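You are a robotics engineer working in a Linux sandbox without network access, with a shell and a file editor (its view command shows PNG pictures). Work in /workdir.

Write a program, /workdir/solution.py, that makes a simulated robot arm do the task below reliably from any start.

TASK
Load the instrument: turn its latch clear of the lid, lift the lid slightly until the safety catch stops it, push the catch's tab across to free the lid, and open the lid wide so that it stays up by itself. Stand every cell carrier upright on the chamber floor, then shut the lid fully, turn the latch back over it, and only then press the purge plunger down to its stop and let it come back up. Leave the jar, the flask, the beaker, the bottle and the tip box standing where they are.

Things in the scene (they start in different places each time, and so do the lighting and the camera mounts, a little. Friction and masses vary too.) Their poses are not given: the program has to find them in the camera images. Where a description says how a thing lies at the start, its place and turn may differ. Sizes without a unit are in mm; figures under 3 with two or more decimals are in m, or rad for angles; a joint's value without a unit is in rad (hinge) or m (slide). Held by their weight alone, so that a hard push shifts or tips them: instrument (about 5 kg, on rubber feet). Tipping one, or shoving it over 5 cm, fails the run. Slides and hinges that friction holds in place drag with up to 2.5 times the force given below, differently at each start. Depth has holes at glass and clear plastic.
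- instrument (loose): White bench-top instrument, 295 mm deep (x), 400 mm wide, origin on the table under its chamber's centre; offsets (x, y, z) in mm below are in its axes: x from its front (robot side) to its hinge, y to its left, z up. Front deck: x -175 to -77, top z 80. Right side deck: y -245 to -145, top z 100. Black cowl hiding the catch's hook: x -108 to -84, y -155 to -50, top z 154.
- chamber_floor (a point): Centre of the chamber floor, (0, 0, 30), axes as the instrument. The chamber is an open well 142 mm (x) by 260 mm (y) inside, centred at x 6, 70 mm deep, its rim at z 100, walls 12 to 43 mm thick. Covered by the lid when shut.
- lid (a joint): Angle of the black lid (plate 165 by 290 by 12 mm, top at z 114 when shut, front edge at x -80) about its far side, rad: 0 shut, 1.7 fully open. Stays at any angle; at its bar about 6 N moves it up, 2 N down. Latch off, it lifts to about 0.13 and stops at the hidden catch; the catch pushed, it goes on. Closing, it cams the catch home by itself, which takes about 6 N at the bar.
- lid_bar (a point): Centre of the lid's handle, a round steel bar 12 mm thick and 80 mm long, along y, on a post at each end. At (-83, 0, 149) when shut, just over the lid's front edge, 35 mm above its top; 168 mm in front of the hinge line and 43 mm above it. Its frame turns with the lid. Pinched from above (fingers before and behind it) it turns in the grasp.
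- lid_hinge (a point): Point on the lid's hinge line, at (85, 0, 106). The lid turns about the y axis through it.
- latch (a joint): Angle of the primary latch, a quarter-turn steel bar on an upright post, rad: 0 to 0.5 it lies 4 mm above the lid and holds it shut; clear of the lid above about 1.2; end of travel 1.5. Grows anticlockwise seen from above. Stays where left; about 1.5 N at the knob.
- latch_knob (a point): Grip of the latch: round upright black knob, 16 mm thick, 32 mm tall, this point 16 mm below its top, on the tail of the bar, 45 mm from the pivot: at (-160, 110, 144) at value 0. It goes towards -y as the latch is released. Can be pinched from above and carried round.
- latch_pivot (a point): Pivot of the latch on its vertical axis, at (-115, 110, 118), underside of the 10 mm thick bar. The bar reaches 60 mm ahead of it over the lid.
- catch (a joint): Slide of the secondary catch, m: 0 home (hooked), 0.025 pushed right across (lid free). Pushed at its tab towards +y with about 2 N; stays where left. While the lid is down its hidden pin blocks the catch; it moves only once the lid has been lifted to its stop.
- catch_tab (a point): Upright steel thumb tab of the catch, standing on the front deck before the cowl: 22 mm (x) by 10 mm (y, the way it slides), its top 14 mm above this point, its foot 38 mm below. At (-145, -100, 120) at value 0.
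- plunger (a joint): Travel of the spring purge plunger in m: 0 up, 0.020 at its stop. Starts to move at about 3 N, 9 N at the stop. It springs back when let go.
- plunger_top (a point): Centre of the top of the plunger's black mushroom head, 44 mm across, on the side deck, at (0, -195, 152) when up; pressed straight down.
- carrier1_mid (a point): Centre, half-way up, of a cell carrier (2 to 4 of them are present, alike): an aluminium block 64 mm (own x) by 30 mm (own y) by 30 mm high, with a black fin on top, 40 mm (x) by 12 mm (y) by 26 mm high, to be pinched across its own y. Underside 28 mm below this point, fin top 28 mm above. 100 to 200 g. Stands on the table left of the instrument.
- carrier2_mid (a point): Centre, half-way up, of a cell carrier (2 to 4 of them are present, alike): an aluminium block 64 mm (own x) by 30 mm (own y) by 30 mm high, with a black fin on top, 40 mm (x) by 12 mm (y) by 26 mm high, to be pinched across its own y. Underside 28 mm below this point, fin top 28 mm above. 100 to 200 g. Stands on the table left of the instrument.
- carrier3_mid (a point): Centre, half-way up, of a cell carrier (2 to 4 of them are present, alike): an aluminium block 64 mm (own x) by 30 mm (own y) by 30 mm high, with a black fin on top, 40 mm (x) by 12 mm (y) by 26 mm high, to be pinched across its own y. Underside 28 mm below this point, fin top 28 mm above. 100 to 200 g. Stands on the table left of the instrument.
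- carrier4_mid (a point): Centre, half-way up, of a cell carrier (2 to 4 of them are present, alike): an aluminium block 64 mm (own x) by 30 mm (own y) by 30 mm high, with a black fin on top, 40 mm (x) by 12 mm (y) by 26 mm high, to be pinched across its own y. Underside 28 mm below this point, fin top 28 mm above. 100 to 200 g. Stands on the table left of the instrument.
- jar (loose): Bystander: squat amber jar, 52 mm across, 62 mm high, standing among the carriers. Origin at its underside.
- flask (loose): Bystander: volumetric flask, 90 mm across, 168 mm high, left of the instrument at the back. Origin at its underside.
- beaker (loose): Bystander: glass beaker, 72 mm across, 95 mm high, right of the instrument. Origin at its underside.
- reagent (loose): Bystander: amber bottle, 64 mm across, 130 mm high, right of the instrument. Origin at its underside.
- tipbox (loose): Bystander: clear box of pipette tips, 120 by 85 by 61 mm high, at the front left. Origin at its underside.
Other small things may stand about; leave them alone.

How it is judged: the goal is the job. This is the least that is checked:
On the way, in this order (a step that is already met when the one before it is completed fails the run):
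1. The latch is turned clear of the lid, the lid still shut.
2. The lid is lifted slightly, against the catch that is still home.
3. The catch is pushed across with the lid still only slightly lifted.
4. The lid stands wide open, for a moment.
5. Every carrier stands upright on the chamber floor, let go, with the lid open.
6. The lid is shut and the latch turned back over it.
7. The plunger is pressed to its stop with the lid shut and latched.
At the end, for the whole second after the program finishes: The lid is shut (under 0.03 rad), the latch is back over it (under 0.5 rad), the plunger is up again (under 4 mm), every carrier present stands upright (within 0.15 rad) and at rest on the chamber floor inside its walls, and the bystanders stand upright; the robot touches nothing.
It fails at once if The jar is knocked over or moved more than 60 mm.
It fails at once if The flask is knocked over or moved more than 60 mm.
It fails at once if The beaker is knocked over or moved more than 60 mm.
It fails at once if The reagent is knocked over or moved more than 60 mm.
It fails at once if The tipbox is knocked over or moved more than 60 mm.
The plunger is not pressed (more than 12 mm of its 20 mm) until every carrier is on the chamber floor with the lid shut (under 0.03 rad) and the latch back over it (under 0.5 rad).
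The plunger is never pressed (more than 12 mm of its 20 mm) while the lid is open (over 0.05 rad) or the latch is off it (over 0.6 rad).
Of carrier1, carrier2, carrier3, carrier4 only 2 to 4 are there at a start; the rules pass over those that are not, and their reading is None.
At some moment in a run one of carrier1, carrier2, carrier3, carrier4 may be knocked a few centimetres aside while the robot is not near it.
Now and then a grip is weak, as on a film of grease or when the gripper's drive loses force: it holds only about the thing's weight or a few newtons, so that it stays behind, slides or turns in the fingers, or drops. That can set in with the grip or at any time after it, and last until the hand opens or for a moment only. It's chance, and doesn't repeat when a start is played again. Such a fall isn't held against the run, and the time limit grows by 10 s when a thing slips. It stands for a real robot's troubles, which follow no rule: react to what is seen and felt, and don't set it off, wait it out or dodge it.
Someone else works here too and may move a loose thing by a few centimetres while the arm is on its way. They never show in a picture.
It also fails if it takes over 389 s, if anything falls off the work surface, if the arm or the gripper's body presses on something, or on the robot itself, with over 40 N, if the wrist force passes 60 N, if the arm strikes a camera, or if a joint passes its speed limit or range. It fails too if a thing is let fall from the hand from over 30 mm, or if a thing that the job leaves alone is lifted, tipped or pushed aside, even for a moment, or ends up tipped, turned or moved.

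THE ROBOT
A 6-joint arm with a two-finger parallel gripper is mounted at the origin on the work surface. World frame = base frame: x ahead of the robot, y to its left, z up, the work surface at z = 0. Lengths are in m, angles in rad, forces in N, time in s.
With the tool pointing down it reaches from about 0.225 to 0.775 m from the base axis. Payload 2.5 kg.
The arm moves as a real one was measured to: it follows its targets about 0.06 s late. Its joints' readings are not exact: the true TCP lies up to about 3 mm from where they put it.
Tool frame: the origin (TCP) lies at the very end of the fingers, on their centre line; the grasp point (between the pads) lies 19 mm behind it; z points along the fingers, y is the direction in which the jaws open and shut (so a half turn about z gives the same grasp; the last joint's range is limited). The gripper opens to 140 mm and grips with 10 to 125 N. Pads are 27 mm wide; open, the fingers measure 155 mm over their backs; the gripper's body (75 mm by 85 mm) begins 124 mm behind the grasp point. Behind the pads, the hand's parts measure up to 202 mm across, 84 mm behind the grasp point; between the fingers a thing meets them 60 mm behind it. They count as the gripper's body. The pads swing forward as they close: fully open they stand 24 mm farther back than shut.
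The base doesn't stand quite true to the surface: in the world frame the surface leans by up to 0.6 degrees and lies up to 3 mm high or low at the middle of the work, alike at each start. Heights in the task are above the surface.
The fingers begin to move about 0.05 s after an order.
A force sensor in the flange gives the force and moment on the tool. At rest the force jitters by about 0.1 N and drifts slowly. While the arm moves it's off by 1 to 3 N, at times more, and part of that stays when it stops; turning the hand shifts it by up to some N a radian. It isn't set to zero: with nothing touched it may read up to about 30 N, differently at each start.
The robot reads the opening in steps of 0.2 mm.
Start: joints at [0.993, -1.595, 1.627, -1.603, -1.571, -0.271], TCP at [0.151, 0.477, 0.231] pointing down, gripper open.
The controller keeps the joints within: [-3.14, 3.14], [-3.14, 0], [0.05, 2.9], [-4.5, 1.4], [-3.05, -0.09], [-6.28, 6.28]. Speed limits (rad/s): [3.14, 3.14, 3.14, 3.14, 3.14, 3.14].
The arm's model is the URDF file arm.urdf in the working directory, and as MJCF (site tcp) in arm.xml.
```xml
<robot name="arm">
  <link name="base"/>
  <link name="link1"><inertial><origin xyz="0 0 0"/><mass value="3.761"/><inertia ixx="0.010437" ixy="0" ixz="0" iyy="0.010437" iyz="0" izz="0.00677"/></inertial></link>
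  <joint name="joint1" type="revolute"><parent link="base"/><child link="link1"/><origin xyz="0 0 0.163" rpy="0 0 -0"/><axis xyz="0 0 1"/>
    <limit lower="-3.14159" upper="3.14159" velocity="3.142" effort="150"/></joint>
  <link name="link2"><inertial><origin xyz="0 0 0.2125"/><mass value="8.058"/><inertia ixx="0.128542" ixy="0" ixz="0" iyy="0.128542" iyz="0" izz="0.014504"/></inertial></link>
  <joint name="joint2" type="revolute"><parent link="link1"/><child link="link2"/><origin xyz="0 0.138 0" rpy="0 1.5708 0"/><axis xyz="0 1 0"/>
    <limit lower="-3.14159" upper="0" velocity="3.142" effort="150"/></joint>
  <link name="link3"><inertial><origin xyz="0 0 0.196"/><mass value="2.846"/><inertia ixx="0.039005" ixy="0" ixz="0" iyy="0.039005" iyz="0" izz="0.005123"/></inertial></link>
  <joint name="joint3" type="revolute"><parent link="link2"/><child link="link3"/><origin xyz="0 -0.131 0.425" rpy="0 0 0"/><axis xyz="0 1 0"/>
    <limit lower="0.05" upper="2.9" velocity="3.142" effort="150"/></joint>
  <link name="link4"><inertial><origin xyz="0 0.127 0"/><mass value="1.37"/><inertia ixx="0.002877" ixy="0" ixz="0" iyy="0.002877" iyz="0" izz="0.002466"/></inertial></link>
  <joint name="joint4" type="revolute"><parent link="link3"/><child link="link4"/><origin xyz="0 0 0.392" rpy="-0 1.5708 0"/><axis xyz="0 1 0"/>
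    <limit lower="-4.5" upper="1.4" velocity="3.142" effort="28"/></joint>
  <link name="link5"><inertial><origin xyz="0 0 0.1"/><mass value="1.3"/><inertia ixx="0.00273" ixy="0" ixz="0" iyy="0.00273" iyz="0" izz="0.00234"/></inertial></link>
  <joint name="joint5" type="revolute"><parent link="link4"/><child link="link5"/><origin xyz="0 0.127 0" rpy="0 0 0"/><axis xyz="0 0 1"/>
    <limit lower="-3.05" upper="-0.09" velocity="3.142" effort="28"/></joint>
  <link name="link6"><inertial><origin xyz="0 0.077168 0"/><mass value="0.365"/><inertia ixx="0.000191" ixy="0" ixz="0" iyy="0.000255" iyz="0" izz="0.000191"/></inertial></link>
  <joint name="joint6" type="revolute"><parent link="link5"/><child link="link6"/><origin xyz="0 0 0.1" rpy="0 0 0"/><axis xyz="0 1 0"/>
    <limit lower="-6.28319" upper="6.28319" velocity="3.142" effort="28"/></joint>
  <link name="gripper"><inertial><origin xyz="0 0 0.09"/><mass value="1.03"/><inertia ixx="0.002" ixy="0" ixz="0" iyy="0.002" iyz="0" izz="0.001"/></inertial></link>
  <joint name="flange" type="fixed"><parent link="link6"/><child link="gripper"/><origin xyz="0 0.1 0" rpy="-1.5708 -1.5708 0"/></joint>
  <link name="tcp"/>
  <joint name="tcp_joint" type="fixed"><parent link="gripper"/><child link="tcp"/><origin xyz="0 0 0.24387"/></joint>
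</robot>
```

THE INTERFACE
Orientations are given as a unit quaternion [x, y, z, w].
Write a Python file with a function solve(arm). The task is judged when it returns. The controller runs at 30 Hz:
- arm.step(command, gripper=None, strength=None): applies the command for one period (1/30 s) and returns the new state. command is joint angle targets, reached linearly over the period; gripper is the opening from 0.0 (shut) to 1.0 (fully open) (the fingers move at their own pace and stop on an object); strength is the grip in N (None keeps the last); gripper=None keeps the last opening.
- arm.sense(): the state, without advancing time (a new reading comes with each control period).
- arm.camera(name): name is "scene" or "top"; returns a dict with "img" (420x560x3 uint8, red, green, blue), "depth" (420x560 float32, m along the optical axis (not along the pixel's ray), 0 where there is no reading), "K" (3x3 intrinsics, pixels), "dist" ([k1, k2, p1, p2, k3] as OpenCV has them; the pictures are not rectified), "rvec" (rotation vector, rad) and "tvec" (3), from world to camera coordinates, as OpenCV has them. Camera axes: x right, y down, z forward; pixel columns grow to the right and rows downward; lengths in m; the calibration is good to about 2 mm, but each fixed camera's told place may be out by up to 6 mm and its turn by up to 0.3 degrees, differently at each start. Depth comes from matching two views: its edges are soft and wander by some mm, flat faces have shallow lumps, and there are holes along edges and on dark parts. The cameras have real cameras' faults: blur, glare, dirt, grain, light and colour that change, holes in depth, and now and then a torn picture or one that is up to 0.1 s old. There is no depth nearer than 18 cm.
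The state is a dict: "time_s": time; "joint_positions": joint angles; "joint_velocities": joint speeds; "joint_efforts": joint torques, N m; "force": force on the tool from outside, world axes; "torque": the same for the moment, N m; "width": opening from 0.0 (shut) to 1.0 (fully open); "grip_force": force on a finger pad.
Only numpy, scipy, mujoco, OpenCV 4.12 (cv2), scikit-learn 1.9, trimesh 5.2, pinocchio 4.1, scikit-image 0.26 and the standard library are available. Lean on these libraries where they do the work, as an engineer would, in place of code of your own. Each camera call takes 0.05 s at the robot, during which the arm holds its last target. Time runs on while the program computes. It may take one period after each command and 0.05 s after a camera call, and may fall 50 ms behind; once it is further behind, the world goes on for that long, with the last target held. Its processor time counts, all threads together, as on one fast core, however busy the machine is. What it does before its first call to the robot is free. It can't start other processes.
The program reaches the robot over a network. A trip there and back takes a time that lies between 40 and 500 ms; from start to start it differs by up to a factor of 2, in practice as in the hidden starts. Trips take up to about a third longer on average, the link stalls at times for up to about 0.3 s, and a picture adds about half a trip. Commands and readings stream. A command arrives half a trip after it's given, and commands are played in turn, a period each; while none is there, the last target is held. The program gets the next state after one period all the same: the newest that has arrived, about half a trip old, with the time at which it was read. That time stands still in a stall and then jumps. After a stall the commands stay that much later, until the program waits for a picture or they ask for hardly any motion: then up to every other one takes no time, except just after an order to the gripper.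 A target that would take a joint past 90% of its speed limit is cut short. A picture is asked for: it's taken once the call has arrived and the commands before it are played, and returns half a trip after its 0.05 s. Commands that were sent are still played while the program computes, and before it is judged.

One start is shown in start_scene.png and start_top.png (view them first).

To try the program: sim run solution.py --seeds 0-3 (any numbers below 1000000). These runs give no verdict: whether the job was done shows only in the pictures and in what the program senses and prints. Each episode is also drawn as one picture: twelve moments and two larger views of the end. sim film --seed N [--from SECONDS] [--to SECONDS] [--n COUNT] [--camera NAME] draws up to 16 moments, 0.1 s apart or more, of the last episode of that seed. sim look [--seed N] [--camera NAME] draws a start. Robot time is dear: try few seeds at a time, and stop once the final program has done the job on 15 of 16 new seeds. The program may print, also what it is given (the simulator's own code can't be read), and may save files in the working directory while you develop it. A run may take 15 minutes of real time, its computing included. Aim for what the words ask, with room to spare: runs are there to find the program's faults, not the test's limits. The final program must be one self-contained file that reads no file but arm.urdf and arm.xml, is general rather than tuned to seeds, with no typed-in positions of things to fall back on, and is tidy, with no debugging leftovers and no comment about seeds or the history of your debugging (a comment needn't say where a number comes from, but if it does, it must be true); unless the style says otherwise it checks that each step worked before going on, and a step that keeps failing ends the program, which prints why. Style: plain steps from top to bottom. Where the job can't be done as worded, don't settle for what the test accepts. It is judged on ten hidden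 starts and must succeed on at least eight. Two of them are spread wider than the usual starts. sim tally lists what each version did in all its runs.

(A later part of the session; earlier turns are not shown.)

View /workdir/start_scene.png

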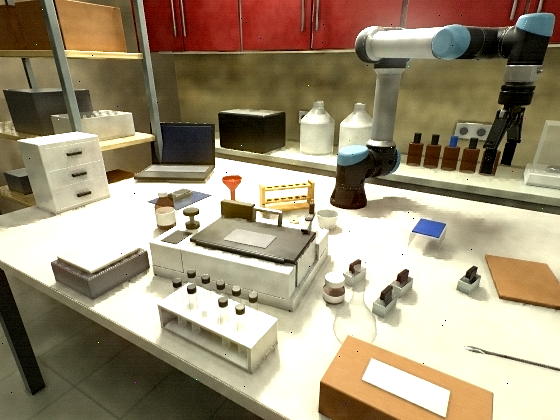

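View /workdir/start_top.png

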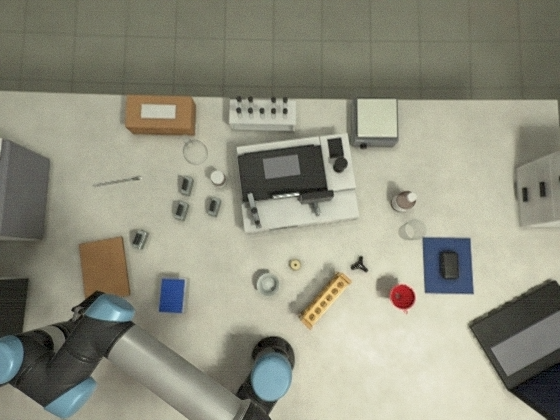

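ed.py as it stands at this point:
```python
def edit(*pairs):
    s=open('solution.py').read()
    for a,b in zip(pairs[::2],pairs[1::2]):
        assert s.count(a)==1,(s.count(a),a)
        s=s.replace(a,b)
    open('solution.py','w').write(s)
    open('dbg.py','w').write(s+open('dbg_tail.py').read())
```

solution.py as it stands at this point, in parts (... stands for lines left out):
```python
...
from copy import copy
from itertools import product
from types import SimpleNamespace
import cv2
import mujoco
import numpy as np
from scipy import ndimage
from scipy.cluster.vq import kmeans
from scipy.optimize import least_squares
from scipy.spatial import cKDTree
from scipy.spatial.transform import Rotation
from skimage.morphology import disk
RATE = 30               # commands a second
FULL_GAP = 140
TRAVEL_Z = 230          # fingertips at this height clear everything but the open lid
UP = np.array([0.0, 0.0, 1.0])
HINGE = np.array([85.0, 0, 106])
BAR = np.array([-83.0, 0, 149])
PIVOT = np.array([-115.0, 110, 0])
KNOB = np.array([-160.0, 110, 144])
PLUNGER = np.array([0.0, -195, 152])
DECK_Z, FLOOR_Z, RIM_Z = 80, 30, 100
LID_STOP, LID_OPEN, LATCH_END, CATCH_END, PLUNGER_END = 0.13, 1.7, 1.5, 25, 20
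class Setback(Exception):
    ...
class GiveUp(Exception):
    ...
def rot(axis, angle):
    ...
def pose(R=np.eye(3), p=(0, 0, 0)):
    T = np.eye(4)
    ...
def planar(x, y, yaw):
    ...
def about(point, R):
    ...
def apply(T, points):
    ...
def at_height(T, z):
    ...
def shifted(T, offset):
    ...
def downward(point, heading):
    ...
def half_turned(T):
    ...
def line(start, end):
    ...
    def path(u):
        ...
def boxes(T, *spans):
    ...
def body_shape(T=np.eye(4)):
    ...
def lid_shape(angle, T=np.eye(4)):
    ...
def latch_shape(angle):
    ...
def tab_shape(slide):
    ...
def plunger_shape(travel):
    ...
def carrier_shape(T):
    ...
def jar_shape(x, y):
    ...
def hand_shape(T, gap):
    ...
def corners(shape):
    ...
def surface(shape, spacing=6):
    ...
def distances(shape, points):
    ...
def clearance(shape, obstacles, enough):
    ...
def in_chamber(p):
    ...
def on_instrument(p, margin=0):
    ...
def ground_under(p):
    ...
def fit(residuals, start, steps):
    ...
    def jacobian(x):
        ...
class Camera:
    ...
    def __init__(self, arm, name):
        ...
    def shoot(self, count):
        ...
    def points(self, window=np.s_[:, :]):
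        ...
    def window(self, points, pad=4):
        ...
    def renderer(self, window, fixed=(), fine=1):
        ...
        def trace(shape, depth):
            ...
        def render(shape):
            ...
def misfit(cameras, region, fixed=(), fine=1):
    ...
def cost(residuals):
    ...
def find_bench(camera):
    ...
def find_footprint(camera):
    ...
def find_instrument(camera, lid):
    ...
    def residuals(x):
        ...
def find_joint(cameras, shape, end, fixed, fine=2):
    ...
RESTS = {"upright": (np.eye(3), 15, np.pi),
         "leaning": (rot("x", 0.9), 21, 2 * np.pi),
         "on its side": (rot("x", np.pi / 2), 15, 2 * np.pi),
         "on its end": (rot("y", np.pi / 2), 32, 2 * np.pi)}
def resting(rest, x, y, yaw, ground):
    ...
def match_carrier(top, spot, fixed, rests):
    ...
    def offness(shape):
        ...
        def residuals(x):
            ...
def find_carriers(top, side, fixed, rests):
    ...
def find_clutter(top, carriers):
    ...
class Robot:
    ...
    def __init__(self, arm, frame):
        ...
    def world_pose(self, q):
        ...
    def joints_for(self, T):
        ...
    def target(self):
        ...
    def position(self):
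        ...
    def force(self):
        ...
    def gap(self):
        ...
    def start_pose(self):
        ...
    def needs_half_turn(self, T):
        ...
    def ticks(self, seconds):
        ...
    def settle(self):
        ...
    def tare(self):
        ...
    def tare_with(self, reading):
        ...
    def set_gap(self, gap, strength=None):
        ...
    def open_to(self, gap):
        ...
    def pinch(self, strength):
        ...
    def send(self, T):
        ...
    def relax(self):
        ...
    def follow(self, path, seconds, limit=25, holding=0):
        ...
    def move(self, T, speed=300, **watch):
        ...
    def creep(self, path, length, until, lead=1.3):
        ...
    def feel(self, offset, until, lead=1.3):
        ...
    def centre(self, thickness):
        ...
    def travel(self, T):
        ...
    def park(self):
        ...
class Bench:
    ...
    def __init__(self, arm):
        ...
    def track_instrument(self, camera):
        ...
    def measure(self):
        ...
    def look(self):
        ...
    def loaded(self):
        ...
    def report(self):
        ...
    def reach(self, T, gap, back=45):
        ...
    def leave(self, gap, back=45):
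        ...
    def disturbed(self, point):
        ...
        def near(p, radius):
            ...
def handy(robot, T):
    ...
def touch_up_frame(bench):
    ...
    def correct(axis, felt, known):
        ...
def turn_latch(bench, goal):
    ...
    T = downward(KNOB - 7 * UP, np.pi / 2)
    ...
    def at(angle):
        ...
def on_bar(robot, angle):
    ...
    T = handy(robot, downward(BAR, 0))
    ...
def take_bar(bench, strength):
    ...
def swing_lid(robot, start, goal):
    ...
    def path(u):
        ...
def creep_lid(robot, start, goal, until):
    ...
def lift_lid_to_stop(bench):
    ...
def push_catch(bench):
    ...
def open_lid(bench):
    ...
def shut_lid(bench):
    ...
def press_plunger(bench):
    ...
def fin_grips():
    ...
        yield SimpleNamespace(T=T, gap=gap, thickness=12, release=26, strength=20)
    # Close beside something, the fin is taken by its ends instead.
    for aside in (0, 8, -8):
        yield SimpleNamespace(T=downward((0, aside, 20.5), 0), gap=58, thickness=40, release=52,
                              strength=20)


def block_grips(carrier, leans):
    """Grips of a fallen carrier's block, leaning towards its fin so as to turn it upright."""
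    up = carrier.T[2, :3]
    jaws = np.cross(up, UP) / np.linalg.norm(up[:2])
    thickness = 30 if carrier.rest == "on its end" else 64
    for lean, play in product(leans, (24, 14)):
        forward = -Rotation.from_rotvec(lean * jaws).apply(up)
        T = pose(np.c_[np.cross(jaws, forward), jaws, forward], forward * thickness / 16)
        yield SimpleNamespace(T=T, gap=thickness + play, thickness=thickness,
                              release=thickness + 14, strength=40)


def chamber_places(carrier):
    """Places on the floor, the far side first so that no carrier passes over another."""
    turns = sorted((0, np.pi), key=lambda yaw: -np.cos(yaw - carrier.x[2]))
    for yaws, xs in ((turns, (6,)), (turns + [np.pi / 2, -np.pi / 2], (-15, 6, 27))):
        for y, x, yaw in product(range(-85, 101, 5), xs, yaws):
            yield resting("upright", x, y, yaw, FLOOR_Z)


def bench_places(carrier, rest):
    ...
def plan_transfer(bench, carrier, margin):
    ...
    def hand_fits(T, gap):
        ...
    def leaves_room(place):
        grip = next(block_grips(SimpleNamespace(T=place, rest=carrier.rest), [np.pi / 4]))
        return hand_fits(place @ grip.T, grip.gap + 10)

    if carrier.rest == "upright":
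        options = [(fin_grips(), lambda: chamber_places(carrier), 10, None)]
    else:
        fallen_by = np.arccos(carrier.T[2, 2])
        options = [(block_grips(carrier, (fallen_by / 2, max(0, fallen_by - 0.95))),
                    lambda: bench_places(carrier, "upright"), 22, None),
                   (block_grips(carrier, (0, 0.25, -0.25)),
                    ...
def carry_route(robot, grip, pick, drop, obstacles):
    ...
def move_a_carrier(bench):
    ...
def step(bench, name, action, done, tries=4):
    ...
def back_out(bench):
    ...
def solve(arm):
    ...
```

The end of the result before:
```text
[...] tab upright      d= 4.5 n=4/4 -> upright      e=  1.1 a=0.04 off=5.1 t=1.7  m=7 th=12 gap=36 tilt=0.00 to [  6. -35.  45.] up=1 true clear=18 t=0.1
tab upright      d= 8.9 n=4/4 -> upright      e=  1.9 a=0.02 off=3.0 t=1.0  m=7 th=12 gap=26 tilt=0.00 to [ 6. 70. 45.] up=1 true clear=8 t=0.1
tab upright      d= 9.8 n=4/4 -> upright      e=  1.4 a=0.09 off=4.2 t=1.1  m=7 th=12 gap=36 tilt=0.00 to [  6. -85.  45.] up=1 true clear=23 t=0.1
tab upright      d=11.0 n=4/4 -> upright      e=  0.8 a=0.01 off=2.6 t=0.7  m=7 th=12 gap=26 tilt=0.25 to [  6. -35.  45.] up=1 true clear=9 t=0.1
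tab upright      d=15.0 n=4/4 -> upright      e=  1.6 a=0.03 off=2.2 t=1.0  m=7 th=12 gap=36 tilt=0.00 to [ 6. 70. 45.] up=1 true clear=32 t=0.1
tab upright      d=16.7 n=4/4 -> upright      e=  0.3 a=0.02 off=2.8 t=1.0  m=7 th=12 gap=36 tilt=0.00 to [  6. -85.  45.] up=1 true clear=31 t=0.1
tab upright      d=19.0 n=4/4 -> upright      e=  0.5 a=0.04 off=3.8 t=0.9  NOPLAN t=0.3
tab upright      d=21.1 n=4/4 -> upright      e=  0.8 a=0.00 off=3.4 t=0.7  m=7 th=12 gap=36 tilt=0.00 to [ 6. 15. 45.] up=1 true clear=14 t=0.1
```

```bash
cd /workdir; python - <<'E'
from ed import edit
s=open('solution.py').read()
a=s.index('def block_grips'); b=s.index('def chamber_places')
edit(s[a:b],'''def fallen_grips(carrier, leans, righting):
    """Grips of a fallen carrier. Those for righting it lean towards its fin."""
    up, (x, y, z) = carrier.T[2, :3], np.eye(3)
    # Each hold: the jaws' axis, the thickness between them, where the fingertips go.
    if carrier.rest == "on its end":
        holds = [(y, 30, 0 * z), (z, 56, 13 * z), (y, 12, 30 * z)]
    elif carrier.rest == "on its side":
        holds = [(x, 64, 0 * z), (x, 40, 30 * z - 6 * up)]
        holds += [(z, 56, 13 * z + aside * x - 6 * up) for aside in (0, 12, -12)]
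    else:
        holds = [(x, 64, 0 * z)]
    for (axis, thickness, tip), lean, play in product(holds[:1 if righting else None], leans,
                                                      (24, 14)):
        jaws = axis if np.cross(up, z) @ axis >= 0 else -axis
        forward = -Rotation.from_rotvec(lean * jaws).apply(up)
        T = pose(np.c_[np.cross(jaws, forward), jaws, forward], tip + forward * thickness / 20)
        yield SimpleNamespace(T=T, gap=thickness + play, thickness=thickness,
                              release=thickness + 14, strength=40)


''',
'''        grip = next(block_grips(SimpleNamespace(T=place, rest=carrier.rest), [np.pi / 4]))
''','''        grip = next(fallen_grips(SimpleNamespace(T=place, rest=carrier.rest), [np.pi / 4], True))
''',
'block_grips(carrier, (fallen_by / 2, max(0, fallen_by - 0.95)))','fallen_grips(carrier, (fallen_by / 2, max(0, fallen_by - 0.95)), True)',
'block_grips(carrier, (0, 0.25, -0.25))','fallen_grips(carrier, (0, 0.2, -0.2), False)')
E
sed -i 's/^        if pl:$/        if m<7:\n            own=S.distances(S.carrier_shape(T),b.clutter); oth=S.cKDTree(pts).query(b.clutter)[0]; s+=f" phantoms={b.clutter[(own<25)\&(oth>6)][:2]-T[:3,3]}".replace("\\n","")+str(T[:2,3])\n        if pl:/' syn.py
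export OMP_NUM_THREADS=1 OPENBLAS_NUM_THREADS=1; for i in 1 2 3 4; do python syn.py $i 16 > /tmp/s$i 2>&1 & done; wait; cat /tmp/s[1-4] | sort | grep -v -e m=7 -e 'ch upright' | cut -c1-24,54-
```

```text
ch leaning      d= 0.9 na=0.03 off=4.4 t=1.2 BAD  phantoms=[][51.4 63.8] m=-3 th=64 gap=88 tilt=0.00 to [-60. 280.  15.] up=1 true clear=-3 t=0.2
ch leaning      d= 3.9 na=0.01 off=3.5 t=1.1  phantoms=[][-37.9  63. ] NOPLAN t=0.2
ch on its end   d= 2.3 na=0.11 off=5.3 t=1.6  phantoms=[][54.4 74.1] NOPLAN t=0.3
ch on its end   d= 6.9 na=0.13 off=4.5 t=1.1  phantoms=[][-39.3  67.4] m=-3 th=30 gap=44 tilt=0.20 to [-60. 240.  32.] up=0 true clear=-2 t=0.2
ch on its side  d= 0.2 na=0.09 off=3.6 t=1.6  phantoms=[][44.1 85.5] NOPLAN t=0.3
ch on its side  d= 0.3 na=0.10 off=2.8 t=1.0  phantoms=[][32.8 25.2] m=-3 th=64 gap=78 tilt=0.00 to [-60. 320.  15.] up=0 true clear=-2 t=0.4
ch on its side  d= 0.6 na=0.04 off=3.1 t=1.7  phantoms=[][13.3 97.8] m=3 th=40 gap=64 tilt=0.00 to [-60. 320.  15.] up=0 true clear=5 t=0.2
ch on its side  d= 3.7 na=0.11 off=4.2 t=1.3  phantoms=[][28.5 88.1] NOPLAN t=0.3
ch on its side  d= 4.9 na=0.03 off=2.9 t=1.8  phantoms=[][ 4.3 90.6] NOPLAN t=0.3
ch on its side  d= 5.7 na=0.06 off=3.1 t=1.7  phantoms=[][-11.3 -84.1] m=-3 th=64 gap=88 tilt=0.00 to [-20. 360.  15.] up=0 true clear=-3 t=0.4
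ch on its side  d= 6.4 na=0.03 off=3.7 t=1.9  phantoms=[][10.5 89.3] m=-3 th=40 gap=54 tilt=0.20 to [-60. 320.  15.] up=0 true clear=-2 t=0.4
ch on its side  d= 7.7 na=0.04 off=3.4 t=0.9  phantoms=[][23.  79.4] m=-3 th=40 gap=54 tilt=0.00 to [-60. 280.  15.] up=0 true clear=-1 t=0.3
ch on its side  d= 8.3 na=0.00 off=2.7 t=0.9  phantoms=[][23.8 85.8] m=-3 th=40 gap=64 tilt=0.20 to [-60. 280.  15.] up=0 true clear=-0 t=0.4
ch on its side  d= 8.8 na=0.02 off=3.0 t=1.2  phantoms=[][-10.7  69.7] m=3 th=40 gap=54 tilt=0.00 to [-60. 320.  15.] up=0 true clear=5 t=0.2
ch on its side  d=14.0 na=0.09 off=3.1 t=2.1  phantoms=[][ 3.6 80.9] m=-3 th=64 gap=78 tilt=0.20 to [-60. 280.  15.] up=0 true clear=-1 t=0.3
ch on its side  d=16.3 na=0.09 off=2.7 t=1.7  phantoms=[][ 3.5 80.7] m=3 th=40 gap=64 tilt=0.00 to [-60. 320.  15.] up=0 true clear=3 t=0.2
ch on its side  d=24.4 na=0.11 off=3.1 t=1.3  phantoms=[][ -6.1 -50.5] m=3 th=64 gap=78 tilt=0.00 to [-20. 360.  15.] up=0 true clear=6 t=0.2
ch on its side  d=24.8 na=0.09 off=3.5 t=1.0  phantoms=[][19.9 76.6] m=3 th=56 gap=80 tilt=0.00 to [-60. 320.  15.] up=0 true clear=4 t=0.3
tab leaning      d= 5.2  a=0.01 off=2.3 t=1.0  phantoms=[[45.  12.4 -8.7] [45.2  3.9 -4.6]][-121.9  372.4] m=0 th=64 gap=88 tilt=0.45 to [-180.  320.   15.] up=1 true clear=13 t=0.2
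tab leaning      d=11.2  a=0.08 off=4.1 t=1.3  phantoms=[[33.  41.1 -8.4] [33.  34.8 -1.7]][-248.4  397.4] m=3 th=64 gap=88 tilt=0.00 to [-260.  360.   15.] up=1 true clear=17 t=0.1
tab leaning      d=22.9  a=0.00 off=2.9 t=1.2  phantoms=[[38.2 32.5 -6.5] [37.1 26.1  1.8]][-120.1  307.7] m=3 th=64 gap=88 tilt=0.00 to [-180.  320.   15.] up=1 true clear=6 t=0.1
tab leaning      d=23.8  a=0.04 off=3.6 t=1.0  phantoms=[[ 39.6  23.3  -9.9] [ 40.8  16.6 -10.8]][-113.2  341. ] m=0 th=64 gap=88 tilt=0.00 to [-180.  320.   15.] up=1 true clear=34 t=0.2
tab on its end   d= 3.2  a=0.06 off=5.0 t=1.4  phantoms=[[ 30.5  29.8 -19. ] [ 31.1  26.4 -19.3]][ 20.9 368.5] m=0 th=12 gap=36 tilt=0.20 to [-60. 360.  32.] up=0 true clear=1 t=0.2
tab on its end   d= 9.0  a=0.02 off=4.9 t=1.7  phantoms=[[ 43.8  12.9  -6.9] [ 42.8  20.8 -16.8]][ 47.2 539.5] NOPLAN t=0.3
tab on its end   d=10.5  a=0.05 off=2.8 t=1.1  phantoms=[[ 53.8  16.3 -19.6] [ 54.4  12.9 -20. ]][  0.7 211.9] m=3 th=30 gap=54 tilt=0.20 to [-60. 320.  32.] up=0 true clear=5 t=0.2
tab on its end   d=11.5  a=0.03 off=3.7 t=1.0  phantoms=[[ 32.8  18.6 -11.5] [ 31.5  13.1  -6.4]][ 80.5 352.6] m=3 th=12 gap=26 tilt=0.20 to [-20. 360.  32.] up=0 true clear=20 t=0.2
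tab on its end   d=20.5  a=0.06 off=3.6 t=1.7  phantoms=[[ 31.5  28.5 -19.2] [ 30.6  22.9 -14. ]][  0.6 373.4] m=3 th=12 gap=36 tilt=0.00 to [-60. 360.  32.] up=0 true clear=3 t=0.2
tab upright      d=19.0  a=0.04 off=3.8 t=0.9  phantoms=[[35.8  8.6 -3.6] [36.7  5.5 -4.4]][ 63.3 453.8] NOPLAN t=0.3
```

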